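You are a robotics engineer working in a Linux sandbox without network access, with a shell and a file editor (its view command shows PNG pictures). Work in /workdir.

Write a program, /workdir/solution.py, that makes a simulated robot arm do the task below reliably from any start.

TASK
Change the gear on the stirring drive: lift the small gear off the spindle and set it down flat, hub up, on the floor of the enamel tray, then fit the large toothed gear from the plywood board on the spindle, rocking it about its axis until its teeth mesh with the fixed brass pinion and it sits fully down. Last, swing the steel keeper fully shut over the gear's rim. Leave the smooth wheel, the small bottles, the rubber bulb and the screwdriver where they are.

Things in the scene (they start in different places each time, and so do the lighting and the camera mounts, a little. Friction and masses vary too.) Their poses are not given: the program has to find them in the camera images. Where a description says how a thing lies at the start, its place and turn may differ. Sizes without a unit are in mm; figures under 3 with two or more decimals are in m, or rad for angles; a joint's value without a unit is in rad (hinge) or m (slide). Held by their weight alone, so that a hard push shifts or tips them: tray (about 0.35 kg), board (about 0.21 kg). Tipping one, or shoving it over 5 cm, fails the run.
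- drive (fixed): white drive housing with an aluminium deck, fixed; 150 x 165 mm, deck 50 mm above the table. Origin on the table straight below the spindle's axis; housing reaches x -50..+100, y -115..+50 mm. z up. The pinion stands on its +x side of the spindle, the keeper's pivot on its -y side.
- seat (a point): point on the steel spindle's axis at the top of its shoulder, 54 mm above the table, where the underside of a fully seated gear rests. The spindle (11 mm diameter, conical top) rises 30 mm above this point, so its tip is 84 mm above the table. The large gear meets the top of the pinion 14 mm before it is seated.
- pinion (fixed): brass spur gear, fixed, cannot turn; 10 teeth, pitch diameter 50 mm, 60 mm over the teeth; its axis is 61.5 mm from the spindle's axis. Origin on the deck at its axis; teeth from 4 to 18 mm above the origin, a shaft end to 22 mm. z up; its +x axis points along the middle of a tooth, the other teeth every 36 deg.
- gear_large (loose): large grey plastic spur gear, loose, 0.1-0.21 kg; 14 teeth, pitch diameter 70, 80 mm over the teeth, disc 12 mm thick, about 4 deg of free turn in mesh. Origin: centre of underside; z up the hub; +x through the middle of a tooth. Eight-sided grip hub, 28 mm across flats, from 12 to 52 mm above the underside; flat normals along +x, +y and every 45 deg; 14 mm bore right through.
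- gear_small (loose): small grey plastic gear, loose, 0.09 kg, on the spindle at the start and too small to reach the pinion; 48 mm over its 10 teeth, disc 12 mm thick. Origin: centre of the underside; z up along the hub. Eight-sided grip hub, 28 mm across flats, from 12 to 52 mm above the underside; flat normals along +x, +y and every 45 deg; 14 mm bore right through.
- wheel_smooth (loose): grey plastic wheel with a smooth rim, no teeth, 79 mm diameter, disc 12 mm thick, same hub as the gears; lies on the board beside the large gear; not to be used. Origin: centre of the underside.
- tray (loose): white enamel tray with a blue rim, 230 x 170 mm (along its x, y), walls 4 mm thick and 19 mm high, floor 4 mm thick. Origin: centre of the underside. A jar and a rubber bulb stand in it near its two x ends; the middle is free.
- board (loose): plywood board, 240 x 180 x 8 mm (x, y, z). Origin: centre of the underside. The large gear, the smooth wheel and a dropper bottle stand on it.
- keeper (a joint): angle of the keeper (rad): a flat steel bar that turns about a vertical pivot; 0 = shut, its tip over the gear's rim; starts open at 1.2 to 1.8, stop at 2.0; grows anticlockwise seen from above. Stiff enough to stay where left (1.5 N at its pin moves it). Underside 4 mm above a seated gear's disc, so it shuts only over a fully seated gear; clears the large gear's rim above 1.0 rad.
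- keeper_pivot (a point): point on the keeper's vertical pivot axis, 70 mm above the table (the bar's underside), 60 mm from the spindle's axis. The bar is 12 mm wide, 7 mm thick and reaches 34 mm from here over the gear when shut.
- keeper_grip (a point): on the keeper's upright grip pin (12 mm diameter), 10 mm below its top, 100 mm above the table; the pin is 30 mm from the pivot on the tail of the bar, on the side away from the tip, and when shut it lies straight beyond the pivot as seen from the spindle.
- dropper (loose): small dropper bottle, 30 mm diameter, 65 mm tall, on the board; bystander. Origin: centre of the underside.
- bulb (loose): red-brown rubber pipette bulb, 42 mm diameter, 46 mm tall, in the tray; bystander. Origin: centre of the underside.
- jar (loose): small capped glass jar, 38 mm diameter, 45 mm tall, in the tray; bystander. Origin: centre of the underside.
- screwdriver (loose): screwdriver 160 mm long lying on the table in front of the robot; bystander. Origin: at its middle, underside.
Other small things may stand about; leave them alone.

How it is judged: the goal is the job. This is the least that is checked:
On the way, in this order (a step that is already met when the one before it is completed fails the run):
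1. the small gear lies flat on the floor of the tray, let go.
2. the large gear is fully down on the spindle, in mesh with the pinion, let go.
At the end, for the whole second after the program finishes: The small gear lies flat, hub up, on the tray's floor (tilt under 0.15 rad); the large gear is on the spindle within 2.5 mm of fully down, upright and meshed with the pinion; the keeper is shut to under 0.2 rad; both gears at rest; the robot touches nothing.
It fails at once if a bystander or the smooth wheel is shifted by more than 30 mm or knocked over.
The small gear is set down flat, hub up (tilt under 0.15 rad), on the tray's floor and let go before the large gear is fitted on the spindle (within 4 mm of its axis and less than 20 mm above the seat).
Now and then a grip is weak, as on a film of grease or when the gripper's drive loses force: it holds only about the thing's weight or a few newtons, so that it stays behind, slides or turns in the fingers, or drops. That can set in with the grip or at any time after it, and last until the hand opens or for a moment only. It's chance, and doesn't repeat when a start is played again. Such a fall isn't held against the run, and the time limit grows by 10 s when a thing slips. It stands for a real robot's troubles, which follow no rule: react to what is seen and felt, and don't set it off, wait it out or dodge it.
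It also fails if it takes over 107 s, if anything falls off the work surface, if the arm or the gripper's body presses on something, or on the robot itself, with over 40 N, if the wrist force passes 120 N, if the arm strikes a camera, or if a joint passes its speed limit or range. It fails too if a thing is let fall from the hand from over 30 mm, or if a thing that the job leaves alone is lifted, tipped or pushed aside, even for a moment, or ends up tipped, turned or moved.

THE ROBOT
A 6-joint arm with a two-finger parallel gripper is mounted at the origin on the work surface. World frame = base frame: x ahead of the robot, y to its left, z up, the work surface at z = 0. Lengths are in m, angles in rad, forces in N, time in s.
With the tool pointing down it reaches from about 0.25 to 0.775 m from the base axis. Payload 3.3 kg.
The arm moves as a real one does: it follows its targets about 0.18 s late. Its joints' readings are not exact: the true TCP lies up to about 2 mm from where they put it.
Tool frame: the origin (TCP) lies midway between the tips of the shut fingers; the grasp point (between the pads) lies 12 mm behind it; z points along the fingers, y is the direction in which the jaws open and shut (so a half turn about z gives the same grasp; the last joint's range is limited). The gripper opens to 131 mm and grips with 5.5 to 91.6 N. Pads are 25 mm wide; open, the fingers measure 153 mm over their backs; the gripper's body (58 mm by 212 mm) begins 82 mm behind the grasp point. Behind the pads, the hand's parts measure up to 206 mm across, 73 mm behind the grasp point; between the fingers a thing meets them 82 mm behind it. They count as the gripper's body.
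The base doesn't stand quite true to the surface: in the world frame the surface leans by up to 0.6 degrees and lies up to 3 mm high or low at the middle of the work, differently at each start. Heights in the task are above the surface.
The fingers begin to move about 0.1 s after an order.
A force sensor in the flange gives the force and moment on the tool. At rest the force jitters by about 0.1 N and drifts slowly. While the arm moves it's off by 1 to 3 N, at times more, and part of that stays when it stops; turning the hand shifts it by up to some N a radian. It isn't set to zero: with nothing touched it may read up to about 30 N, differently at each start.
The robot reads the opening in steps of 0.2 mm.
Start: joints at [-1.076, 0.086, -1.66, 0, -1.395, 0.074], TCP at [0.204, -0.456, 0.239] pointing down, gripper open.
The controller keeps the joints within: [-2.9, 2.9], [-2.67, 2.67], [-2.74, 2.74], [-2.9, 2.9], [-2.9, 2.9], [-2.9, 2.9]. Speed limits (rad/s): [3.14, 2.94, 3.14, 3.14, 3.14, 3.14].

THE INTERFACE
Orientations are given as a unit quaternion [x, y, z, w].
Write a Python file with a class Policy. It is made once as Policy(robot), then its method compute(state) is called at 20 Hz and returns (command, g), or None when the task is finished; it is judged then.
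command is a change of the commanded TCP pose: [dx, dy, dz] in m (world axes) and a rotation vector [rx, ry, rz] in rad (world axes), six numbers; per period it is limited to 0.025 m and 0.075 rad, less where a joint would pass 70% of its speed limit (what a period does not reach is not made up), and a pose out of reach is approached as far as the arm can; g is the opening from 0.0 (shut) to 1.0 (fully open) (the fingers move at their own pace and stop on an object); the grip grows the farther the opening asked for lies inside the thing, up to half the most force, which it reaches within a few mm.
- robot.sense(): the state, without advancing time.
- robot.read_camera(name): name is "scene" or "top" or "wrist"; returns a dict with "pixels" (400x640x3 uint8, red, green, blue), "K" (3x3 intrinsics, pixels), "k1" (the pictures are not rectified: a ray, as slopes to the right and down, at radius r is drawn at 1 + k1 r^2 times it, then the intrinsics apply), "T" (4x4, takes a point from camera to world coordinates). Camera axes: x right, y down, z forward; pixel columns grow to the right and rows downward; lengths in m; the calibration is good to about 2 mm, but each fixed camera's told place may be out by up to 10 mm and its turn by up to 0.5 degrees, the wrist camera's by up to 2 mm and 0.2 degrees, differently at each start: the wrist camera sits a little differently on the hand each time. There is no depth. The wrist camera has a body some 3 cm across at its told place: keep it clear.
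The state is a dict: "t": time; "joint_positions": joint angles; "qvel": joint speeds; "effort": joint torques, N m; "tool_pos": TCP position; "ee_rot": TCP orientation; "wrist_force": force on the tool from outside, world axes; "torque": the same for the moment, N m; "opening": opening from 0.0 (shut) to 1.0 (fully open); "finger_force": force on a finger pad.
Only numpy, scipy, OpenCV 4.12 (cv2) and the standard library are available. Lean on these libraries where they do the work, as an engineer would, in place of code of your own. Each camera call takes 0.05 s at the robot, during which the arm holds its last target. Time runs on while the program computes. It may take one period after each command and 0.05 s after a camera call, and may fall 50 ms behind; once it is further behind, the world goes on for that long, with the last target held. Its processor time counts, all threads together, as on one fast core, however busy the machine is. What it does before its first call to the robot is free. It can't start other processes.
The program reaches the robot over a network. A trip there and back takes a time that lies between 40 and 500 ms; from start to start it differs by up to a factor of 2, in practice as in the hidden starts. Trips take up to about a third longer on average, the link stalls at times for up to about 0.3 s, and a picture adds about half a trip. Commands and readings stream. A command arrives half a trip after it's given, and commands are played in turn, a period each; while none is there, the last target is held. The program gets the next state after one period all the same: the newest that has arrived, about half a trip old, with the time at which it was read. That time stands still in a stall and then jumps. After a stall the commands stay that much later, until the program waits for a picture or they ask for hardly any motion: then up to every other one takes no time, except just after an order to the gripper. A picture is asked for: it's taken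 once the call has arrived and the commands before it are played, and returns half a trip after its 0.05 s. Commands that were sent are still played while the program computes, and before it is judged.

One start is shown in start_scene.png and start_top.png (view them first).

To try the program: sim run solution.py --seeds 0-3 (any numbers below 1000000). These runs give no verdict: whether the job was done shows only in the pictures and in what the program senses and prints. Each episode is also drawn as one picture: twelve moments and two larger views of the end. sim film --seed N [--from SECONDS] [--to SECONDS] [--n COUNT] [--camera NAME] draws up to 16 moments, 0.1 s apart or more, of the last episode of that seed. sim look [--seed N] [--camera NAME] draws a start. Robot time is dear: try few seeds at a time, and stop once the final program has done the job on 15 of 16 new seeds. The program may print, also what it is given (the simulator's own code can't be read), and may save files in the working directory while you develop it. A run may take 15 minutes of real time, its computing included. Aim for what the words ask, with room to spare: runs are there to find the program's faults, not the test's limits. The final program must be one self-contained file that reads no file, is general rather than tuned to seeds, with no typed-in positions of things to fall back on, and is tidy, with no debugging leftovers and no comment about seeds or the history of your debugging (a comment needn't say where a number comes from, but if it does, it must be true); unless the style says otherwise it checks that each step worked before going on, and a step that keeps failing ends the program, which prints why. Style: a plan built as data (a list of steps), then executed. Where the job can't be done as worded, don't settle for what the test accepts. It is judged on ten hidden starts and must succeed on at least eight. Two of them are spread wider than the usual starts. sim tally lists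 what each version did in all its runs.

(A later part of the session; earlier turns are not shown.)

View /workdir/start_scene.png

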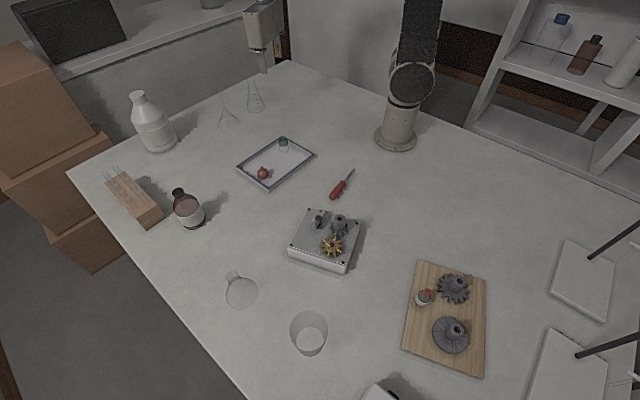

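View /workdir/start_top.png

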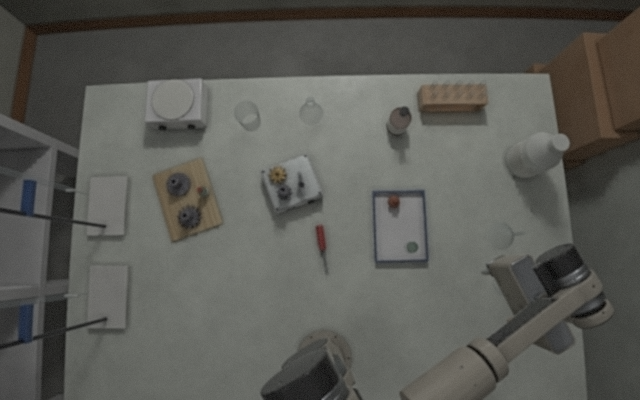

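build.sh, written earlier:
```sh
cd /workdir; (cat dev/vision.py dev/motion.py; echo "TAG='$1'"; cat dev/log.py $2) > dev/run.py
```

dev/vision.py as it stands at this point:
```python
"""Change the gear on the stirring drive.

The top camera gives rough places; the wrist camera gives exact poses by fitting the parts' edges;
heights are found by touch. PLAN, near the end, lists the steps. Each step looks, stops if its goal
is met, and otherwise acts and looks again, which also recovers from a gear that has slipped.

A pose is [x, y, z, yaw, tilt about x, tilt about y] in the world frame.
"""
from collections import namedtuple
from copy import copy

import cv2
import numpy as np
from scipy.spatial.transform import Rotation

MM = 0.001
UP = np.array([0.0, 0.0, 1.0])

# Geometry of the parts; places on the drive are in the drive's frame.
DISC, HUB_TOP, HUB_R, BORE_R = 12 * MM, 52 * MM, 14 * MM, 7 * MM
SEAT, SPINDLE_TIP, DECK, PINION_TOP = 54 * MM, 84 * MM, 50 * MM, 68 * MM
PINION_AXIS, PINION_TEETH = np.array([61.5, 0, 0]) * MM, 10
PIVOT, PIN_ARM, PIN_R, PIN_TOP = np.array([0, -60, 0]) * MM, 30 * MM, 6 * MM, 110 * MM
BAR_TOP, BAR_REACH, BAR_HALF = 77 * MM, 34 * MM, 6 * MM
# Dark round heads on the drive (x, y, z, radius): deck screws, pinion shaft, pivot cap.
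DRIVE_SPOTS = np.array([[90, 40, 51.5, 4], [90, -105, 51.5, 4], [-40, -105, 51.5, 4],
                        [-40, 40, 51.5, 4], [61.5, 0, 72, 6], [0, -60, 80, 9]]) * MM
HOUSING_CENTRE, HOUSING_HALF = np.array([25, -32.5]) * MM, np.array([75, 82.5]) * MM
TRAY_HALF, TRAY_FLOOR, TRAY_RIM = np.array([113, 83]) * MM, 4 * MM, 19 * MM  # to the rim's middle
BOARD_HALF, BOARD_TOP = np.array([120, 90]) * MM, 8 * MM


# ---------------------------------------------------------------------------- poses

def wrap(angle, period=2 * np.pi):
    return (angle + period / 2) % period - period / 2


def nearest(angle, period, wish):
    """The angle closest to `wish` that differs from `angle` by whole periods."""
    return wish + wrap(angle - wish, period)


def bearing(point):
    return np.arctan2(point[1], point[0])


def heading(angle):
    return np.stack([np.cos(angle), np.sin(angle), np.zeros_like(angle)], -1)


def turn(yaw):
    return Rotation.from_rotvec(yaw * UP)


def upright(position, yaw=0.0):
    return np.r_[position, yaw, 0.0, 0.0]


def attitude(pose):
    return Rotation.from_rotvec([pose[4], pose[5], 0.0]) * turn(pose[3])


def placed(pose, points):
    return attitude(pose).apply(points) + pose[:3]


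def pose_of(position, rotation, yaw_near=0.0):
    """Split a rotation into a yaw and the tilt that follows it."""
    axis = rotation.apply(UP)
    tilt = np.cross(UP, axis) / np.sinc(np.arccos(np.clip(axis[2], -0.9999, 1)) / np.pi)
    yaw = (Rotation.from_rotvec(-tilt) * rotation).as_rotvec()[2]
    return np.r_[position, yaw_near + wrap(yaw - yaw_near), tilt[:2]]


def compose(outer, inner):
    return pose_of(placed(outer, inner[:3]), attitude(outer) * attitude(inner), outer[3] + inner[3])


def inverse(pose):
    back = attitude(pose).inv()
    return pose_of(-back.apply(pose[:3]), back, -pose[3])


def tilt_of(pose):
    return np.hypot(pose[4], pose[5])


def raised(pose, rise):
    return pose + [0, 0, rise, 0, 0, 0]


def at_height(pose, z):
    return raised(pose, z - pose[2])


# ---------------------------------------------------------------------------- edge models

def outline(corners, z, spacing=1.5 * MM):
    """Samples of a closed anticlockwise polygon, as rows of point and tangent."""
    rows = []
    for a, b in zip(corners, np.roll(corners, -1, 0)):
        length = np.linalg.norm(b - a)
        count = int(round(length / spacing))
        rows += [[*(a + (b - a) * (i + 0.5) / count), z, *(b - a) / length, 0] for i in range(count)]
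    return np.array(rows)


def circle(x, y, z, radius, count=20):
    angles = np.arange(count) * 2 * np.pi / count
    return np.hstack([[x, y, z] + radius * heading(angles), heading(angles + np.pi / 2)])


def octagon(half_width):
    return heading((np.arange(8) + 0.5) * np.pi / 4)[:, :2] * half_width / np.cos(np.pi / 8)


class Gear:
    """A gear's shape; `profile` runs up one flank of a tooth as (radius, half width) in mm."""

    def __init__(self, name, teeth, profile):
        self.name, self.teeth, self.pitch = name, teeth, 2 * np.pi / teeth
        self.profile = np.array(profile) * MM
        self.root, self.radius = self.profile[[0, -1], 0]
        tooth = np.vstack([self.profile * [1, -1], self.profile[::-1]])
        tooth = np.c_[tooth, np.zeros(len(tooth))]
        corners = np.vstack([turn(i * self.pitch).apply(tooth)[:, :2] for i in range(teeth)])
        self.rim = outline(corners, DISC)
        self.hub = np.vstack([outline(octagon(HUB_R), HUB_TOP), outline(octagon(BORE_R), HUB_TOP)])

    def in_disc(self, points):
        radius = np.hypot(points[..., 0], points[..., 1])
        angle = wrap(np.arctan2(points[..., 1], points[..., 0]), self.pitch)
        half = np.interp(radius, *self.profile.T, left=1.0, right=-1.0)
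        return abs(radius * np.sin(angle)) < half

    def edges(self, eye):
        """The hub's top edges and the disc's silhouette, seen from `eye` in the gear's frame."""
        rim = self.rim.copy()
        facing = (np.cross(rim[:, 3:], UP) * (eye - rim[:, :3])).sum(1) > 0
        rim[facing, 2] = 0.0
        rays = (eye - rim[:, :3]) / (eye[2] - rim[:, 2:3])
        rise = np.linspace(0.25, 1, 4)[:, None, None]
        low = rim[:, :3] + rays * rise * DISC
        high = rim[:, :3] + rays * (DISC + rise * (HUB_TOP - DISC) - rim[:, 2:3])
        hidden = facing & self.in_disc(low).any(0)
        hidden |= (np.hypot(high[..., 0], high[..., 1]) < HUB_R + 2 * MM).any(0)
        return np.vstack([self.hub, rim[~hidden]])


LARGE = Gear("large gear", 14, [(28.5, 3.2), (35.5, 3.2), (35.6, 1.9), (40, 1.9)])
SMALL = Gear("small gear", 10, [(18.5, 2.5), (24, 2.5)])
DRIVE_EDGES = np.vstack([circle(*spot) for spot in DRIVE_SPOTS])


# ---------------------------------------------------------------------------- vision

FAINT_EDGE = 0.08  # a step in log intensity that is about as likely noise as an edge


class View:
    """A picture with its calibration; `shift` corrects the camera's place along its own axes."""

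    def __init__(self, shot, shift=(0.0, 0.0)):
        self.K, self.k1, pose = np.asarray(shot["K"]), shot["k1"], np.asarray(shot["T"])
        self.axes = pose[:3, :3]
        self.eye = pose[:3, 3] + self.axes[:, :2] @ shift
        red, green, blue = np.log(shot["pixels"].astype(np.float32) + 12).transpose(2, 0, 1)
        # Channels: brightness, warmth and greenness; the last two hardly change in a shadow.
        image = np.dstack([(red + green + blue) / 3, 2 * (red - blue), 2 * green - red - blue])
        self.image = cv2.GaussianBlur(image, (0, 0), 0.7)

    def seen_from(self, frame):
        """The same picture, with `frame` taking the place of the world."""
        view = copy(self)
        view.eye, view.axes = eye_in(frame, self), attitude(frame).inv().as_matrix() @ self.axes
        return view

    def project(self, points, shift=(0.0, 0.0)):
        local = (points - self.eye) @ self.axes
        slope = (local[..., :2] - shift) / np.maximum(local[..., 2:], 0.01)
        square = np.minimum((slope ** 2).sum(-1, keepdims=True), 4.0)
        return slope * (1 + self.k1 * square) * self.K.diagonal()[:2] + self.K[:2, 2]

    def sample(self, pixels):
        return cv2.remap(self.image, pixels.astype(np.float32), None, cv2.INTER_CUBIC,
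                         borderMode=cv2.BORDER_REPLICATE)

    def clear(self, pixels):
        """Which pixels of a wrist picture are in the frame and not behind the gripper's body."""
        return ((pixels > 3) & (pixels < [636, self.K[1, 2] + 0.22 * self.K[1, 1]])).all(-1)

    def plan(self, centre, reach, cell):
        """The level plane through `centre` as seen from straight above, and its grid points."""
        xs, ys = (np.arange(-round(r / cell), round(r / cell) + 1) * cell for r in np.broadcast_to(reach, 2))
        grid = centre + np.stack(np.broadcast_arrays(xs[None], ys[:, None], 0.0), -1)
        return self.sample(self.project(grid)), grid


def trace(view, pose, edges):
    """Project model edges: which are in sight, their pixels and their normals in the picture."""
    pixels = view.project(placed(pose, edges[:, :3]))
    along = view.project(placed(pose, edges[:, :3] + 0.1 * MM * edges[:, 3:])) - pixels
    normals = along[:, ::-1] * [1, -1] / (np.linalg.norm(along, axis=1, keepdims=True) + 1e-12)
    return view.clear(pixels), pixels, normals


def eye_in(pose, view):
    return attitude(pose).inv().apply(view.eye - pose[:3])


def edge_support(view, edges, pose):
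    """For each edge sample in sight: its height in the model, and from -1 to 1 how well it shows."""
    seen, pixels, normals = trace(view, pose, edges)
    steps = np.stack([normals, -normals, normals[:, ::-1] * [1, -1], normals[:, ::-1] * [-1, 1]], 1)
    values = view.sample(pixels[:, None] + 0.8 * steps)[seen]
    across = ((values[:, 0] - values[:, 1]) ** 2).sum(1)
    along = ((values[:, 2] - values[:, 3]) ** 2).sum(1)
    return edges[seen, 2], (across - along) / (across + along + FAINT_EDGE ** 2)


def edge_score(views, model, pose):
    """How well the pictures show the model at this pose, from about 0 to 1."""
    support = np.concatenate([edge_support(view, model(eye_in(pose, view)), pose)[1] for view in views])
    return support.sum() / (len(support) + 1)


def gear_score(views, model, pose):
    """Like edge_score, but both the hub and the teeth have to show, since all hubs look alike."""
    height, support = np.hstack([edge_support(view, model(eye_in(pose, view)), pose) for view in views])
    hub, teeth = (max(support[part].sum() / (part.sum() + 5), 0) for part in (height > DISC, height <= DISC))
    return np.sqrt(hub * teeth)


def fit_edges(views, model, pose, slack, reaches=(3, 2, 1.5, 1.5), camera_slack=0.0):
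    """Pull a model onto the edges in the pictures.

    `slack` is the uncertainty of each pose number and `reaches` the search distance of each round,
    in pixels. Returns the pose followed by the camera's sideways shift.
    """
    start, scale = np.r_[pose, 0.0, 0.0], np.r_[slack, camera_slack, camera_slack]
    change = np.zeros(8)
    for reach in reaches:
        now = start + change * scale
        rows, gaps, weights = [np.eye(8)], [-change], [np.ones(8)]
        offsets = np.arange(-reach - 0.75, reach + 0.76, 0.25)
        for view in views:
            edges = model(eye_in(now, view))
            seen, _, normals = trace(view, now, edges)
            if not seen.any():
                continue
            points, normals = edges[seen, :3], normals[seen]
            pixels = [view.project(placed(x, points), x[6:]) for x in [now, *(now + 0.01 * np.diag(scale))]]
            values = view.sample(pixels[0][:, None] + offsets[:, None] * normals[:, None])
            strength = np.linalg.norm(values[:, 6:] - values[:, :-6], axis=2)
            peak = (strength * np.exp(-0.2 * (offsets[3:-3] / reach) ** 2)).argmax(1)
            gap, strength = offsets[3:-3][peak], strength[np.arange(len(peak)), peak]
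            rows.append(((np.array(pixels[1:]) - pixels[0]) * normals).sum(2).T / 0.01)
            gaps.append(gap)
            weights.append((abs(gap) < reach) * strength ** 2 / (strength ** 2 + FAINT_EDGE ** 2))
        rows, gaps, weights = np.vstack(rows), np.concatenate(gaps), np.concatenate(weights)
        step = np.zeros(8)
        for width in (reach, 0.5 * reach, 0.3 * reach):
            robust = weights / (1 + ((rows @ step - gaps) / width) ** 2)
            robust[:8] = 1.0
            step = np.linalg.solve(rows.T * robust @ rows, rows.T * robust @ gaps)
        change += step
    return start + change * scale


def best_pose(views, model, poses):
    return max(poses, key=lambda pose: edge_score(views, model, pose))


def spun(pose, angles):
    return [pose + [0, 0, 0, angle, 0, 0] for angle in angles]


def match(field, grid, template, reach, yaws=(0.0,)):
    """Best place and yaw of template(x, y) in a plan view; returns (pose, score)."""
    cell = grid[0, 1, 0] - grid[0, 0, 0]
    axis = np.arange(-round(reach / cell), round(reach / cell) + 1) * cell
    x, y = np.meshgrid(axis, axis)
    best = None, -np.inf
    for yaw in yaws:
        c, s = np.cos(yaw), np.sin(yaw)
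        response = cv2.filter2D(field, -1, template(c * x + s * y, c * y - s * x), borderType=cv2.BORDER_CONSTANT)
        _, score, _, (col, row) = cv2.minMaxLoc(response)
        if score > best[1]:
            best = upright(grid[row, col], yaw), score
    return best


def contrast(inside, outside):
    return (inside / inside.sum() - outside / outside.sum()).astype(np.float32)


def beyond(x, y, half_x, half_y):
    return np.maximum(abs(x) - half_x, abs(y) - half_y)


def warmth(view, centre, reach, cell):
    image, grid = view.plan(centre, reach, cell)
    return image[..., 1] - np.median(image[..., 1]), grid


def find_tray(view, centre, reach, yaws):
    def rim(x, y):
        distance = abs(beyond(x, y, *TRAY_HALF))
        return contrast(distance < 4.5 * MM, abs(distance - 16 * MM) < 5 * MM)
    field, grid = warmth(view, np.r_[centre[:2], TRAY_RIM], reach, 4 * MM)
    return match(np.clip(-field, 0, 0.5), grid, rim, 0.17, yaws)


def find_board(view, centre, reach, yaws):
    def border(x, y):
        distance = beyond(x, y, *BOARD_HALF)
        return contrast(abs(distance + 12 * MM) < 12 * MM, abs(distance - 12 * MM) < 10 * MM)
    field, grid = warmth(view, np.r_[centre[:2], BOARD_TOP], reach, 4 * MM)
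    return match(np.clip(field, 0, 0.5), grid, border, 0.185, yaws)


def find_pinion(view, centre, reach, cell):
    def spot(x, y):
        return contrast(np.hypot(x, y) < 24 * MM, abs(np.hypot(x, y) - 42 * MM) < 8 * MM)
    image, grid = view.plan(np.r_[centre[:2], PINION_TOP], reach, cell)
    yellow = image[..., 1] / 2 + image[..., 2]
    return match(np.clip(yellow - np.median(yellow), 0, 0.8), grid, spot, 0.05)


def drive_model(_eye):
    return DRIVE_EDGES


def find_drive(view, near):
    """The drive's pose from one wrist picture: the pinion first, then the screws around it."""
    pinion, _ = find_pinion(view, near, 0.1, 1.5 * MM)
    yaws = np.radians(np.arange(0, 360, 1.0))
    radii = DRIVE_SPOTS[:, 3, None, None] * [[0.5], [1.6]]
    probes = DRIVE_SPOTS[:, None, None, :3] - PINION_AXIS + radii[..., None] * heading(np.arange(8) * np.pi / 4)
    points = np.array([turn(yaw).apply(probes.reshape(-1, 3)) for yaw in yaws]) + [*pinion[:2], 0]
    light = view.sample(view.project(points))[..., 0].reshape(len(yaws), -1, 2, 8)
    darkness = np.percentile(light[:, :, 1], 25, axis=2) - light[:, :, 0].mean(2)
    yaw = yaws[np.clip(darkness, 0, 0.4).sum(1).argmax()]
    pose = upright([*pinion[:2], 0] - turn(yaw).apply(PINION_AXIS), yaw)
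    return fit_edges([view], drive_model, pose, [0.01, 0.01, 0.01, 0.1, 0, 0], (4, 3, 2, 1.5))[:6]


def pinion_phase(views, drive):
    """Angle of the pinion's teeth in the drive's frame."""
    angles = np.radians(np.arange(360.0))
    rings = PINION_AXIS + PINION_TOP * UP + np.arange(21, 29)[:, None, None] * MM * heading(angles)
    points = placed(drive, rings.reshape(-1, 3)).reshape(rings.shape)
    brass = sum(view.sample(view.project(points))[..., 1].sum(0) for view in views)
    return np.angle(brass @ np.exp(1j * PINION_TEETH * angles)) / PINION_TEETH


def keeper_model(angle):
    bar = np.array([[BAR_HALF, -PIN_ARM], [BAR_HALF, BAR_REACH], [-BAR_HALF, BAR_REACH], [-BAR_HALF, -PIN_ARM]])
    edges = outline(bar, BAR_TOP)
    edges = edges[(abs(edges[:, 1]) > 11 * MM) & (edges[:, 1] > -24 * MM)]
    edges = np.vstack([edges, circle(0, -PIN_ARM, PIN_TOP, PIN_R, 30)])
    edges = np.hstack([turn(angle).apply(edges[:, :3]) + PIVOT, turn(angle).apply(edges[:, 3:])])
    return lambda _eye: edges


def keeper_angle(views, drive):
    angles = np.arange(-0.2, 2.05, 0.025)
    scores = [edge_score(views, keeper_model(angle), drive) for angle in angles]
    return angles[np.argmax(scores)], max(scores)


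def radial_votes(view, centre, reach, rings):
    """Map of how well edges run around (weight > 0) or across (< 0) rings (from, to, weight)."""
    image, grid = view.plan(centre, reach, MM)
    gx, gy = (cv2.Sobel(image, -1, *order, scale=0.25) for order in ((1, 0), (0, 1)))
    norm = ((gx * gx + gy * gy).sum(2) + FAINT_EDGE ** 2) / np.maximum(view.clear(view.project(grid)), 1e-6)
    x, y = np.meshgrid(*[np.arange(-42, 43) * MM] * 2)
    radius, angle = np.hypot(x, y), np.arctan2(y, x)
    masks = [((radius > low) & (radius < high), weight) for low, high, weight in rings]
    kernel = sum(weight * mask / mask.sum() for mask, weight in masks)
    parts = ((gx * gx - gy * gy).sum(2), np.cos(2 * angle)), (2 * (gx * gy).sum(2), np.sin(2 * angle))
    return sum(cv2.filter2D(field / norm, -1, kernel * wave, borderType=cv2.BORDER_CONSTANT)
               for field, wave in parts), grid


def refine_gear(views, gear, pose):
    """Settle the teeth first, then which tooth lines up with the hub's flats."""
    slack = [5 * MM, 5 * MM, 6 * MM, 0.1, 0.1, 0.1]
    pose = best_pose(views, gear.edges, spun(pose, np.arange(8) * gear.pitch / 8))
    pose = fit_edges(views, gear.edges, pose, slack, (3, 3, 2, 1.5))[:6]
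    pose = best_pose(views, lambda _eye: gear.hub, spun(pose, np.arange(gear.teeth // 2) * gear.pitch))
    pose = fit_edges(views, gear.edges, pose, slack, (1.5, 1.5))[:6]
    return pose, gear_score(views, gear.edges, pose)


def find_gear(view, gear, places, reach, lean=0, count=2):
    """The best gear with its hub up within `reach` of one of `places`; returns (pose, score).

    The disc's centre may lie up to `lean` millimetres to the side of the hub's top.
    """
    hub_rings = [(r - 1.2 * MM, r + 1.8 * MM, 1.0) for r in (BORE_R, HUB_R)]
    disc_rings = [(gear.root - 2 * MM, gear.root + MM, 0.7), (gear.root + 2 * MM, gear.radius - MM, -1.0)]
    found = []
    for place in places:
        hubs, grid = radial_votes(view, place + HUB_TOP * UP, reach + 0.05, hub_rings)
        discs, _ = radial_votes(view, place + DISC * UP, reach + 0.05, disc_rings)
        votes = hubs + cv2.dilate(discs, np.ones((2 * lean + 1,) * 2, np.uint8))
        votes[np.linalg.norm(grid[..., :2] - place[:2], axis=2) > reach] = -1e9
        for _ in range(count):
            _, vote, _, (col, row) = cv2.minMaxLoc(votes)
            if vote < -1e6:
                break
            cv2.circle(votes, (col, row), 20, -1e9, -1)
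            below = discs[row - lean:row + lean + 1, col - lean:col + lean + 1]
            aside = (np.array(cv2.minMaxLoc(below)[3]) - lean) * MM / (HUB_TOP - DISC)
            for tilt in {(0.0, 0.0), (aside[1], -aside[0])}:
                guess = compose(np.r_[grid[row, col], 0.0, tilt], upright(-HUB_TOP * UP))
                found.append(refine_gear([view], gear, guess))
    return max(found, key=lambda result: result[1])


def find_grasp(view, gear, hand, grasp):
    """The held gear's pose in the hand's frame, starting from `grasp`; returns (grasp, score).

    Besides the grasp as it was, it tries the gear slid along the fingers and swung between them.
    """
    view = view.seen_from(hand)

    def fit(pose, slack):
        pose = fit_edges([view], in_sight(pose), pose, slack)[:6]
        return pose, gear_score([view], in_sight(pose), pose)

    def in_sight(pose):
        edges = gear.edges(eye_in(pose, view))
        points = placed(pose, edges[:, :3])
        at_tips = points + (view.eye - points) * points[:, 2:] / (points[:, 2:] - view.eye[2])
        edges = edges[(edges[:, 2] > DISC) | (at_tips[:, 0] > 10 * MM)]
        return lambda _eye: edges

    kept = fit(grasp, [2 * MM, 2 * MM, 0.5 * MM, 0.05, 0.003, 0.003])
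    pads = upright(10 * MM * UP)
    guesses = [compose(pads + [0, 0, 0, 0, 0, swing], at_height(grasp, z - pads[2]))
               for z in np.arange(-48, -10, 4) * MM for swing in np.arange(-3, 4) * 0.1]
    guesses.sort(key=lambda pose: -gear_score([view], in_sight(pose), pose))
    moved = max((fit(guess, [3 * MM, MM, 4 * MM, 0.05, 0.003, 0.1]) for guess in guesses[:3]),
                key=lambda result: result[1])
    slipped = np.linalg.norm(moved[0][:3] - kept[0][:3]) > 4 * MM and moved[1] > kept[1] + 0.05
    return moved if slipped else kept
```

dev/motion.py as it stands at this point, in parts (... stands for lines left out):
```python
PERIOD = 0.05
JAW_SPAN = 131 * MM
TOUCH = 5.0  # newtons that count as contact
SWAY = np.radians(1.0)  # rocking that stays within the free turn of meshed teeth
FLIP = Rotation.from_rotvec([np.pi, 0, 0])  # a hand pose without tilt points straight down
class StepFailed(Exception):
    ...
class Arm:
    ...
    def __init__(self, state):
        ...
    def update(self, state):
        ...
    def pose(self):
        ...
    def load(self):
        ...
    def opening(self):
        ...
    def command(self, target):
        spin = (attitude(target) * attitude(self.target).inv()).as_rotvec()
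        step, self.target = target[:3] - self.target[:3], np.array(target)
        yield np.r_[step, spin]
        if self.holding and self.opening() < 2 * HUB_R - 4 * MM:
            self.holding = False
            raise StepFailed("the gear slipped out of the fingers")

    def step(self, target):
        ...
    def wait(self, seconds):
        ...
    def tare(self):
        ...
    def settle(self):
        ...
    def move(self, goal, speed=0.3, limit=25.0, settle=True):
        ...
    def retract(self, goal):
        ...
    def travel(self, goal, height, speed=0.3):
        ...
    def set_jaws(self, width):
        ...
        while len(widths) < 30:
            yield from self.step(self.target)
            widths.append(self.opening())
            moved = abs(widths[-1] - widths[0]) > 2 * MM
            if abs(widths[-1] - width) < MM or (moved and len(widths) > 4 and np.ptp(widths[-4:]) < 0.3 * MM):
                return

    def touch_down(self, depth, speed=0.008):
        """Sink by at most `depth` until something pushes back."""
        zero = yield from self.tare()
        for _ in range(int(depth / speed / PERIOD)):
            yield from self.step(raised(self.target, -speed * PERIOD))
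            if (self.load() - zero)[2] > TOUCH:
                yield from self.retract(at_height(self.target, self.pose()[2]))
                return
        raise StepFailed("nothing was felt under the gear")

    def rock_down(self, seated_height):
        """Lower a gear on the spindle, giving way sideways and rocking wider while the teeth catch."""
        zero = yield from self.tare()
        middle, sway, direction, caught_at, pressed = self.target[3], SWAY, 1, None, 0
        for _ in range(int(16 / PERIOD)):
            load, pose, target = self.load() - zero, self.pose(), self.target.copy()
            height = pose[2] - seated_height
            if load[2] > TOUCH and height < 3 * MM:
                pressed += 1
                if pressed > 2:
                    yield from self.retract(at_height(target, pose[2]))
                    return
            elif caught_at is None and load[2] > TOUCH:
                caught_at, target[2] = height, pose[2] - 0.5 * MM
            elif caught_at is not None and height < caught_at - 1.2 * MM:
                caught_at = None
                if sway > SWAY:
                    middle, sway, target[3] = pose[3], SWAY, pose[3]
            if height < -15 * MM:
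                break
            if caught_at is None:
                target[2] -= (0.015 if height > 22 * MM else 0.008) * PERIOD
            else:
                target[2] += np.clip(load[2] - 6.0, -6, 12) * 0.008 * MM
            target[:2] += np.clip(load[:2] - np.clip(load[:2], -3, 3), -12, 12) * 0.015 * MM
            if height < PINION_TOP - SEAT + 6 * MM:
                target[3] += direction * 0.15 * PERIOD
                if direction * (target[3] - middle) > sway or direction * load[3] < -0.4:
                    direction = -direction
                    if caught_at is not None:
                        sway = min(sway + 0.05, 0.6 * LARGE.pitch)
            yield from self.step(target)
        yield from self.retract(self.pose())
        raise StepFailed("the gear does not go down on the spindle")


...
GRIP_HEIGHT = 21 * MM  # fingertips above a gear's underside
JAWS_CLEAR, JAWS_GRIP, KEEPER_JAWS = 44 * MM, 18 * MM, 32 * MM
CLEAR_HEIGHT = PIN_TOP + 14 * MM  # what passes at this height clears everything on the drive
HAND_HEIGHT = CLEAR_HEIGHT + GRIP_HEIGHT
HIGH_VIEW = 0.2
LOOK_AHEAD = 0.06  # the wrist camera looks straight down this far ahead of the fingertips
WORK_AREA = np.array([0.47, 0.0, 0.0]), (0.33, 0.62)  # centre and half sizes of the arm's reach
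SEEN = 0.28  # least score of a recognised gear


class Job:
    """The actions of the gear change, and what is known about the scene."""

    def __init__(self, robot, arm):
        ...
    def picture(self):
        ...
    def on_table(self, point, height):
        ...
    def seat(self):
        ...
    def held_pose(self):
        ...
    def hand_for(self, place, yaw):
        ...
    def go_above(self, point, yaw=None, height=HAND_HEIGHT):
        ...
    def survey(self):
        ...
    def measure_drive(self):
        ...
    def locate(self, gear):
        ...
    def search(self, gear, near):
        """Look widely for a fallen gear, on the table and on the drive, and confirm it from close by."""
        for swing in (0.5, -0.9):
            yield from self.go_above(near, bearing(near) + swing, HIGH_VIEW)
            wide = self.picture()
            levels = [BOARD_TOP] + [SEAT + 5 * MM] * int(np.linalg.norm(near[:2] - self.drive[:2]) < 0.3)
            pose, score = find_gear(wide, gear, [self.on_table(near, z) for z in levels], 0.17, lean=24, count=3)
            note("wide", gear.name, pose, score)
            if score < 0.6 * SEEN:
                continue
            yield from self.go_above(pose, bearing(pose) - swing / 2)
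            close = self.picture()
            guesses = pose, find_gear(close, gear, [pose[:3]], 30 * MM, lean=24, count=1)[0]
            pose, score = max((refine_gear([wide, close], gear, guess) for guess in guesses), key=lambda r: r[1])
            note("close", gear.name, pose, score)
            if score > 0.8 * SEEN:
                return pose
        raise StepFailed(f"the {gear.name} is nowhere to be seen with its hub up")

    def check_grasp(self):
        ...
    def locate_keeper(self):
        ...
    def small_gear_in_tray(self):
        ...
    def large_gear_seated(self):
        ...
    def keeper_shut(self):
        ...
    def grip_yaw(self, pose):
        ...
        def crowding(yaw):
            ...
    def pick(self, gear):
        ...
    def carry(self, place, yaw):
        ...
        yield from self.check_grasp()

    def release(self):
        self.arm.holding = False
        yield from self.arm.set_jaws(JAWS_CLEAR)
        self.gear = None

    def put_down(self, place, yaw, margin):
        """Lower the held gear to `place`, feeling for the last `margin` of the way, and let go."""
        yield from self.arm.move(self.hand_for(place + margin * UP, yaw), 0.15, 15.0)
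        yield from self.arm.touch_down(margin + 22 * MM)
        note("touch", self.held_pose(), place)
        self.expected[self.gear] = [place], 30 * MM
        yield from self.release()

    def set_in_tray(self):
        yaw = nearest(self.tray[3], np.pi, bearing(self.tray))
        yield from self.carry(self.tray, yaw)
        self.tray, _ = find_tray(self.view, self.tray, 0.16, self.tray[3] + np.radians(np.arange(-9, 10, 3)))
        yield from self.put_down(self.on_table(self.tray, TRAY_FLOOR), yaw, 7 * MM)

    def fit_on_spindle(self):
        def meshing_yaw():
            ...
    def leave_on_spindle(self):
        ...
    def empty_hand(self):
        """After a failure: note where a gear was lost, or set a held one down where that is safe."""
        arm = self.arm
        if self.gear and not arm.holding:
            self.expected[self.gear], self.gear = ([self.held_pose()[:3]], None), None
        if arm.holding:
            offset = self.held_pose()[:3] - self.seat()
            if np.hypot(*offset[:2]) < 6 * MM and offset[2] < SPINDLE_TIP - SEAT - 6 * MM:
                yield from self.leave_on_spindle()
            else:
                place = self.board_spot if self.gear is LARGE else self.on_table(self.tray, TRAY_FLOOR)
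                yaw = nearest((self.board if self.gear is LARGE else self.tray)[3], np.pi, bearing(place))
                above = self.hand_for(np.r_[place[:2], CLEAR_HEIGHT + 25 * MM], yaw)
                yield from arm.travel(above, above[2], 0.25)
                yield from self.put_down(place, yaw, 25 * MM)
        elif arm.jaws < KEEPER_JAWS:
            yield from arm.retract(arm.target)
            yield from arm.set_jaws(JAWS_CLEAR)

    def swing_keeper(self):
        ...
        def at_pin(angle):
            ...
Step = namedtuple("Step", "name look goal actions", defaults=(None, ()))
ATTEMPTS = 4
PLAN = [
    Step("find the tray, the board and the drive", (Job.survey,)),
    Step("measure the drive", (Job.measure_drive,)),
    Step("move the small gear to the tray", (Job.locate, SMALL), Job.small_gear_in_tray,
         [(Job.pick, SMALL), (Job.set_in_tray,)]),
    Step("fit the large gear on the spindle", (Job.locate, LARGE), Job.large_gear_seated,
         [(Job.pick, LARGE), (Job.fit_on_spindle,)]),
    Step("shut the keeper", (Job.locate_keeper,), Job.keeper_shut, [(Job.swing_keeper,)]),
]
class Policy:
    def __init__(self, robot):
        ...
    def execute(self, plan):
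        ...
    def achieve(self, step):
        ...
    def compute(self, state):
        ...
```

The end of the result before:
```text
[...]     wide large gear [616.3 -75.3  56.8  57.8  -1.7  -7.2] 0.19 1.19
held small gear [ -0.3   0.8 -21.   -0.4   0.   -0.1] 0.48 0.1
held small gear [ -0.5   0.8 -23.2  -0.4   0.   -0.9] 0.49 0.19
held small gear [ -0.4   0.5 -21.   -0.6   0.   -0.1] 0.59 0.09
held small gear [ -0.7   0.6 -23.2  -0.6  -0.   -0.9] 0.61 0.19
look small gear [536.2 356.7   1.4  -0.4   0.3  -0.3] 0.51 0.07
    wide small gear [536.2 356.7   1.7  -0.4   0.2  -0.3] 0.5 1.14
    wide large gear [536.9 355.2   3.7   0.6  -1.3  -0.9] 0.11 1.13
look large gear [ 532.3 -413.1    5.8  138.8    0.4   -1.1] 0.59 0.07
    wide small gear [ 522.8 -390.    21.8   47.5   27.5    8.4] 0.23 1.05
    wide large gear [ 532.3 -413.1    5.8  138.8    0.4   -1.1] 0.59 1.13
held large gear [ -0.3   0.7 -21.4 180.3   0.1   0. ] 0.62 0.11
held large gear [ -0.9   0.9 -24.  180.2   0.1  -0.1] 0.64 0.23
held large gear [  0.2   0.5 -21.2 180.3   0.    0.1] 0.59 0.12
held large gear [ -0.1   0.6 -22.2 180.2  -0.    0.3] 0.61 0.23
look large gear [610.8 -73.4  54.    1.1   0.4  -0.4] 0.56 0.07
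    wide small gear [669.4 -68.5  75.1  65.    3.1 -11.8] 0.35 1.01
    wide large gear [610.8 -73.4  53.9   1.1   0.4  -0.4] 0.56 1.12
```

```bash
cd /workdir; python3 - <<'E'
v=open('dev/vision.py').read()
v=v.replace('''    return pose, gear_score(views, gear.edges, pose)
''','''    hub_top = placed(pose, circle(0, 0, HUB_TOP, (BORE_R + HUB_R) / 2)[:, :3])
    colour = np.median(views[-1].sample(views[-1].project(hub_top)[None])[0, :, 1:], axis=0)
    return pose, gear_score(views, gear.edges, pose) * (np.linalg.norm(colour) < 0.5)  # gears are grey
''')
open('dev/vision.py','w').write(v)
s=open('dev/motion.py').read()
s=s.replace('''            self.holding = False
            raise''','''            self.holding = False
            yield from self.retract(raised(self.pose(), 10 * MM))
            raise''')
a=s.index('    def touch_down'); b=s.index('    def rock_down')
s=s[:a]+'''    def touch_down(self, landing_height):
        """Sink until something pushes back, slowly near the height where that is expected."""
        zero = yield from self.tare()
        while self.target[2] > landing_height - 22 * MM:
            speed = 0.02 if self.target[2] > landing_height + 4 * MM else 0.008
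            yield from self.step(raised(self.target, -speed * PERIOD))
            if (self.load() - zero)[2] > TOUCH:
                yield from self.retract(at_height(self.target, self.pose()[2]))
                return
        raise StepFailed("nothing was felt under the gear")

'''+s[b:]
s=s.replace('''    def put_down(self, place, yaw, margin):
        """Lower the held gear to `place`, feeling for the last `margin` of the way, and let go."""
        yield from self.arm.move(self.hand_for(place + margin * UP, yaw), 0.15, 15.0)
        yield from self.arm.touch_down(margin + 22 * MM)
''','''    def put_down(self, place, yaw):
        """Lower the held gear to `place`, feeling for the last of the way, and let go."""
        landed = self.hand_for(place, yaw)
        yield from self.arm.move(raised(landed, 25 * MM), 0.15, 15.0)
        yield from self.arm.touch_down(landed[2])
''').replace("yaw, 7 * MM)","yaw)").replace("put_down(place, yaw, 25 * MM)","put_down(place, yaw)")
s=s.replace("            yield from arm.retract(arm.target)\n","")
s=s.replace("SEEN = 0.28","SEEN = 0.3").replace("if score > 0.8 * SEEN","if score > SEEN")
open('dev/motion.py','w').write(s)
E
sh dev/build.sh b; sim run dev/run.py --seeds 5-10
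```

```text
seed 5: ran (58.04 s, 1.37 s of it while the program computed)
  peaks (forces smoothed over 0.04 s; joint_speed as a share of its limit): {'wrist_N': 19.57, 'joint_speed': 0.42}
  printed:
    log b_1f25
    0.0 survey [ 566. -340.   19.    0.    0.    0.] [610. 260.   8. 170.   0.   0.] [678.  60.  68.   0.   0.   0.] 0.1685 0.3668 0.5159
      0.0 s  done: find the tray, the board and the drive
    6.5 drive [622.3  84.4  -0.7 344.9   0.4  -0.   -1.2   1. ] 0.8524
      6.5 s  done: measure the drive
    7.8 look small gear [621.8  83.8  53.1  70.4   0.5  -0.2] 0.4771
    11.8 gripped 0.0276 45.7942 [621.7  83.5  74.1 -19.6   0.    0. ]
    13.7 held small gear [  0.4   0.7 -21.2  90.2  -0.    0.1] 0.5985
    17.2 held small gear [  0.4   0.5 -21.4  90.7  -0.    0.1] 0.6024
    21.8 touch [ 570.1 -340.1   -0.4   90.7   -0.    -0.1] [ 569.7 -339.6    0.2]
    24.4 look small gear [ 570.2 -339.6   -1.3   90.3    0.4   -0.4] 0.4729
     24.4 s  done: move the small gear to the tray
    27.6 look large gear [547.3 283.3   7.5 127.7   1.1   0.7] 0.4988
    32.2 gripped 0.0276 45.7639 [547.7 282.6  28.5  37.7   0.    0. ]
    34.3 held large gear [ -0.9   1.  -21.1  90.1   0.    0. ] 0.5647
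    36.6 held large gear [ -0.4   0.9 -21.2  90.1   0.1   0. ] 0.5481
    42.7 seated [ 1.4 -0.2 -1.2  1.1 -0.  -0.2]
    44.9 look large gear [623.4  83.9  52.9  87.4   0.3  -0. ] 0.4623
     44.9 s  done: fit the large gear on the spindle
    46.3 keeper 1.45 0.5807
    56.3 keeper -0.0 0.5426
     56.3 s  done: shut the keeper
seed 6: ran (54.89 s, 1.22 s of it while the program computed)
  peaks (forces smoothed over 0.04 s; joint_speed as a share of its limit): {'wrist_N': 26.75, 'joint_speed': 0.44}
  printed:
    log b_03d5
    0.0 survey [ 450. -304.   19.  170.    0.    0.] [554. 288.   8.  10.   0.   0.] [638. -68.  68.   0.   0.   0.] 0.0679 0.3818 0.3075
      0.0 s  done: find the tray, the board and the drive
    5.8 drive [580.2 -54.4   2.9 351.1   0.1   0.2  -1.   -0.7] 0.8339
      5.8 s  done: measure the drive
    7.0 look small gear [580.2 -54.8  56.1 115.1   0.1  -0. ] 0.4975
    10.7 gripped 0.0276 45.799 [580.2 -54.8  77.1 -19.9   0.    0. ]
    12.5 held small gear [ -0.3   0.4 -21.2 135.5  -0.    0. ] 0.6557
    15.2 held small gear [ -0.   -0.1 -21.4 135.4  -0.    0.1] 0.6967
    19.6 touch [ 453.3 -296.4    6.7  125.4   -0.    -0.1] [ 452.9 -296.     6.8]
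    22.2 look small gear [ 453.4 -295.2    6.4  124.9    0.2    0.3] 0.49
     22.2 s  done: move the small gear to the tray
    25.2 look large gear [492.9 279.6   8.2  24.1   0.3   1.6] 0.5132
    29.6 gripped 0.0276 45.7828 [493.9 279.4  29.2  24.1   0.    0. ]
    31.7 held large gear [ -0.4   0.7 -21.    0.4   0.1   0.1] 0.7046
    34.6 held large gear [  0.1   0.6 -21.    0.3   0.2   0.2] 0.7101
    40.9 seated [ 0.8 -0.5 -3.3 -0.3 -0.1 -0.2]
    43.0 look large gear [581.5 -54.9  55.6 162.1   0.3   0.4] 0.5695
     43.0 s  done: fit the large gear on the spindle
    44.4 keeper 1.175 0.4513
    53.1 keeper -0.0 0.4402
     53.1 s  done: shut the keeper
seed 7: ran (56.66 s, 1.13 s of it while the program computed)
  peaks (forces smoothed over 0.04 s; joint_speed as a share of its limit): {'wrist_N': 31.66, 'joint_speed': 0.41}
  printed:
    log b_5a4d
    0.0 survey [422. 420.  19.  10.   0.   0.] [ 622. -300.    8.  170.    0.    0.] [558.  12.  68.   0.   0.   0.] 0.1689 0.3398 0.489
      0.0 s  done: find the tray, the board and the drive
    5.9 drive [500.5  35.6   1.9 340.9   0.3  -0.   -0.1  -0.8] 0.8766
      5.9 s  done: measure the drive
    7.2 look small gear [500.1  35.3  54.9  82.2   0.7   0.2] 0.5521
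    10.8 gripped 0.0276 45.7993 [500.3  34.9  75.9  -7.8   0.    0. ]
    12.9 held small gear [ -0.5   0.7 -21.2  90.1  -0.    0. ] 0.4314
    16.2 held small gear [ -0.    1.3 -21.3  90.2  -0.1  -0. ] 0.5658
    20.7 touch [419.  423.5   8.  100.2   0.   -0.1] [418.6 423.5   8.2]
    23.2 look small gear [418.5 423.2   7.  100.3   0.4   0.4] 0.5854
     23.2 s  done: move the small gear to the tray
    27.0 look large gear [ 551.2 -272.     7.2   41.1    0.9    0.2] 0.5001
    31.1 gripped 0.0276 45.759 [ 551.3 -272.6   28.2   -3.9    0.     0. ]
    33.2 held large gear [ -0.3   0.9 -21.3  45.5   0.1   0.1] 0.5783
    36.0 held large gear [ -0.1   1.  -21.5  45.4   0.1   0.1] 0.5837
    41.9 seated [ 0.8 -0.4 -0.5 -0.5 -0.  -0.1]
    44.1 look large gear [501.2  35.   56.4  36.5   0.6   0. ] 0.5575
     44.1 s  done: fit the large gear on the spindle
    45.5 keeper 1.325 0.3753
    54.8 keeper -0.0 0.2617
     54.8 s  done: shut the keeper
seed 8: ran (60.06 s, 1.39 s of it while the program computed)
  peaks (forces smoothed over 0.04 s; joint_speed as a share of its limit): {'wrist_N': 49.47, 'joint_speed': 0.45}
  printed:
    log b_d23e
    0.0 survey [ 546. -316.   19.    0.    0.    0.] [422. 420.   8.  20.   0.   0.] [494. 132.  68.   0.   0.   0.] 0.1318 0.3716 0.4238
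      0.0 s  done: find the tray, the board and the drive
    6.5 drive [438.8 118.3  -0.2  19.4   0.    0.2  -0.4  -0.9] 0.8556
      6.5 s  done: measure the drive
    7.8 look small gear [438.7 118.1  53.5 113.    0.4   0. ] 0.4764
    11.5 gripped 0.0276 45.7999 [438.7 117.8  74.5  23.    0.    0. ]
    13.5 held small gear [ -0.4   1.2 -21.2  90.2   0.    0.1] 0.5749
    17.4 held small gear [  0.1   0.7 -21.4  90.    0.    0.1] 0.6916
    22.2 touch [ 545.4 -305.7    3.7   90.    -0.    -0.1] [ 544.8 -305.2    3.2]
    24.7 look small gear [ 545.3 -305.     1.6   89.9    0.     0. ] 0.5195
     24.7 s  done: move the small gear to the tray
    28.7 look large gear [463.1 474.8   6.5  71.3   0.2   0.4] 0.5522
    33.4 gripped 0.0276 45.7966 [463.3 474.7  27.5  26.3   0.    0. ]
    35.6 held large gear [ -0.9   1.1 -21.2  45.1   0.    0.1] 0.6288
    38.8 held large gear [ -1.    0.8 -21.4  45.1   0.1   0.2] 0.6149
    45.0 seated [ 1.3 -0.3 -1.   0.  -0.  -0.2]
    47.3 look large gear [440.1 118.1  54.4  61.5   0.1   0.3] 0.5542
     47.3 s  done: fit the large gear on the spindle
    48.9 keeper 1.325 0.3502
    58.2 keeper -0.025 0.4109
     58.2 s  done: shut the keeper
seed 9: ran (65.46 s, 1.64 s of it while the program computed)
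  peaks (forces smoothed over 0.04 s; joint_speed as a share of its limit): {'wrist_N': 26.81, 'joint_speed': 0.44}
  printed:
    log b_0b42
    0.0 survey [ 494. -432.   19.    0.    0.    0.] [562. 360.   8.  10.   0.   0.] [606.  84.  68.   0.   0.   0.] 0.1538 0.3121 0.4383
      0.0 s  done: find the tray, the board and the drive
    6.0 drive [538.   63.4  -0.6  18.8   0.    0.2  -1.6   0. ] 0.8423
      6.0 s  done: measure the drive
    7.1 look small gear [538.1  63.3  54.1  44.4  -0.1   0. ] 0.4304
    10.6 gripped 0.0276 45.7953 [538.1  63.3  75.1  -0.6   0.    0. ]
     12.1 s  move the small gear to the tray: the gear slipped out of the fingers
    14.5 wide small gear [537.3  63.9  53.4  44.2  -0.2   0.1] 0.3766
    16.8 close small gear [537.4  63.8  53.3  44.2  -0.3   0.2] 0.3702
    20.2 gripped 0.0276 45.7977 [537.5  64.   74.3  -0.8   0.    0. ]
    22.1 held small gear [ -0.2   0.9 -21.1  44.9  -0.    0.1] 0.5132
    26.0 held small gear [ -0.    0.8 -21.3  44.6   0.    0.2] 0.5735
    30.0 touch [ 488.5 -433.1    5.7   44.6   -0.    -0.1] [ 488.2 -432.8    3.3]
    32.4 look small gear [ 488.8 -433.     6.    45.    -0.2    0.1] 0.3908
     32.4 s  done: move the small gear to the tray
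    36.3 look large gear [491.7 390.5   4.9   1.2   0.8   1.1] 0.418
    40.9 gripped 0.0276 45.7871 [492.4 390.   25.9  46.3   0.    0. ]
    43.0 held large gear [ -1.7   1.  -21.  -44.8   0.    0.1] 0.4636
    45.9 held large gear [ -1.6   0.8 -21.2 -44.9   0.1   0.2] 0.5007
    51.8 seated [ 0.9 -0.1 -1.4  0.8  0.  -0.2]
    53.9 look large gear [539.3  63.7  53.9 150.2   0.    0.3] 0.5151
     53.9 s  done: fit the large gear on the spindle
    55.1 keeper 1.225 0.3614
    63.7 keeper -0.025 0.5596
     63.7 s  done: shut the keeper
seed 10: ran (56.2 s, 0.96 s of it while the program computed)
  peaks (forces smoothed over 0.04 s; joint_speed as a share of its limit): {'wrist_N': 21.93, 'joint_speed': 0.42}
  printed:
    log b_37b8
    0.0 survey [ 466. -340.   19.  170.    0.    0.] [566. 340.   8. 170.   0.   0.] [654. -96.  68.   0.   0.   0.] 0.1276 0.3043 0.4187
      0.0 s  done: find the tray, the board and the drive
    5.7 drive [599.3 -69.9  -0.8 335.7   0.2   0.1   1.1  -1.7] 0.84
      5.7 s  done: measure the drive
    6.8 look small gear [599.1 -70.1  52.7  98.2   0.2   0.5] 0.3994
    10.6 gripped 0.0276 45.7997 [599.4 -70.2  73.7 -36.8   0.    0. ]
    12.6 held small gear [ -0.    0.2 -21.2 135.2  -0.    0.1] 0.5755
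    15.4 held small gear [  0.2   0.1 -21.4 135.3  -0.    0.2] 0.5217
    19.6 touch [ 467.8 -343.8    2.8  125.3   -0.    -0.1] [ 467.3 -343.3    2.6]
    22.0 look small gear [ 467.8 -343.     2.7  124.9   -0.2   -0. ] 0.4115
     22.0 s  done: move the small gear to the tray
    25.4 look large gear [511.3 363.4   5.3 102.1   1.1   1.5] 0.4637
    30.3 gripped 0.0276 45.7563 [512.3 362.7  26.3  57.1   0.    0. ]
    32.4 held large gear [ -1.8   0.8 -20.9  45.2   0.1  -0. ] 0.6406
    35.8 held large gear [ -1.5   0.3 -20.8  45.2   0.1  -0. ] 0.653
    41.9 seated [ 0.5 -0.5 -3.5 -1.1 -0.1 -0.1]
    44.0 look large gear [600.5 -70.3  53.5  29.7   0.6   0.5] 0.5692
     44.0 s  done: fit the large gear on the spindle
    45.2 keeper 1.525 0.342
    54.5 keeper 0.025 0.5446
     54.5 s  done: shut the keeper
seed 5 drawn, picture: /workdir/pics/film_13_5.png
seed 6 drawn, picture: /workdir/pics/film_13_6.png
seed 7 drawn, picture: /workdir/pics/film_13_7.png
seed 8 drawn, picture: /workdir/pics/film_13_8.png
seed 9 drawn, picture: /workdir/pics/film_13_9.png
seed 10 drawn, picture: /workdir/pics/film_13_10.png
6 run
```

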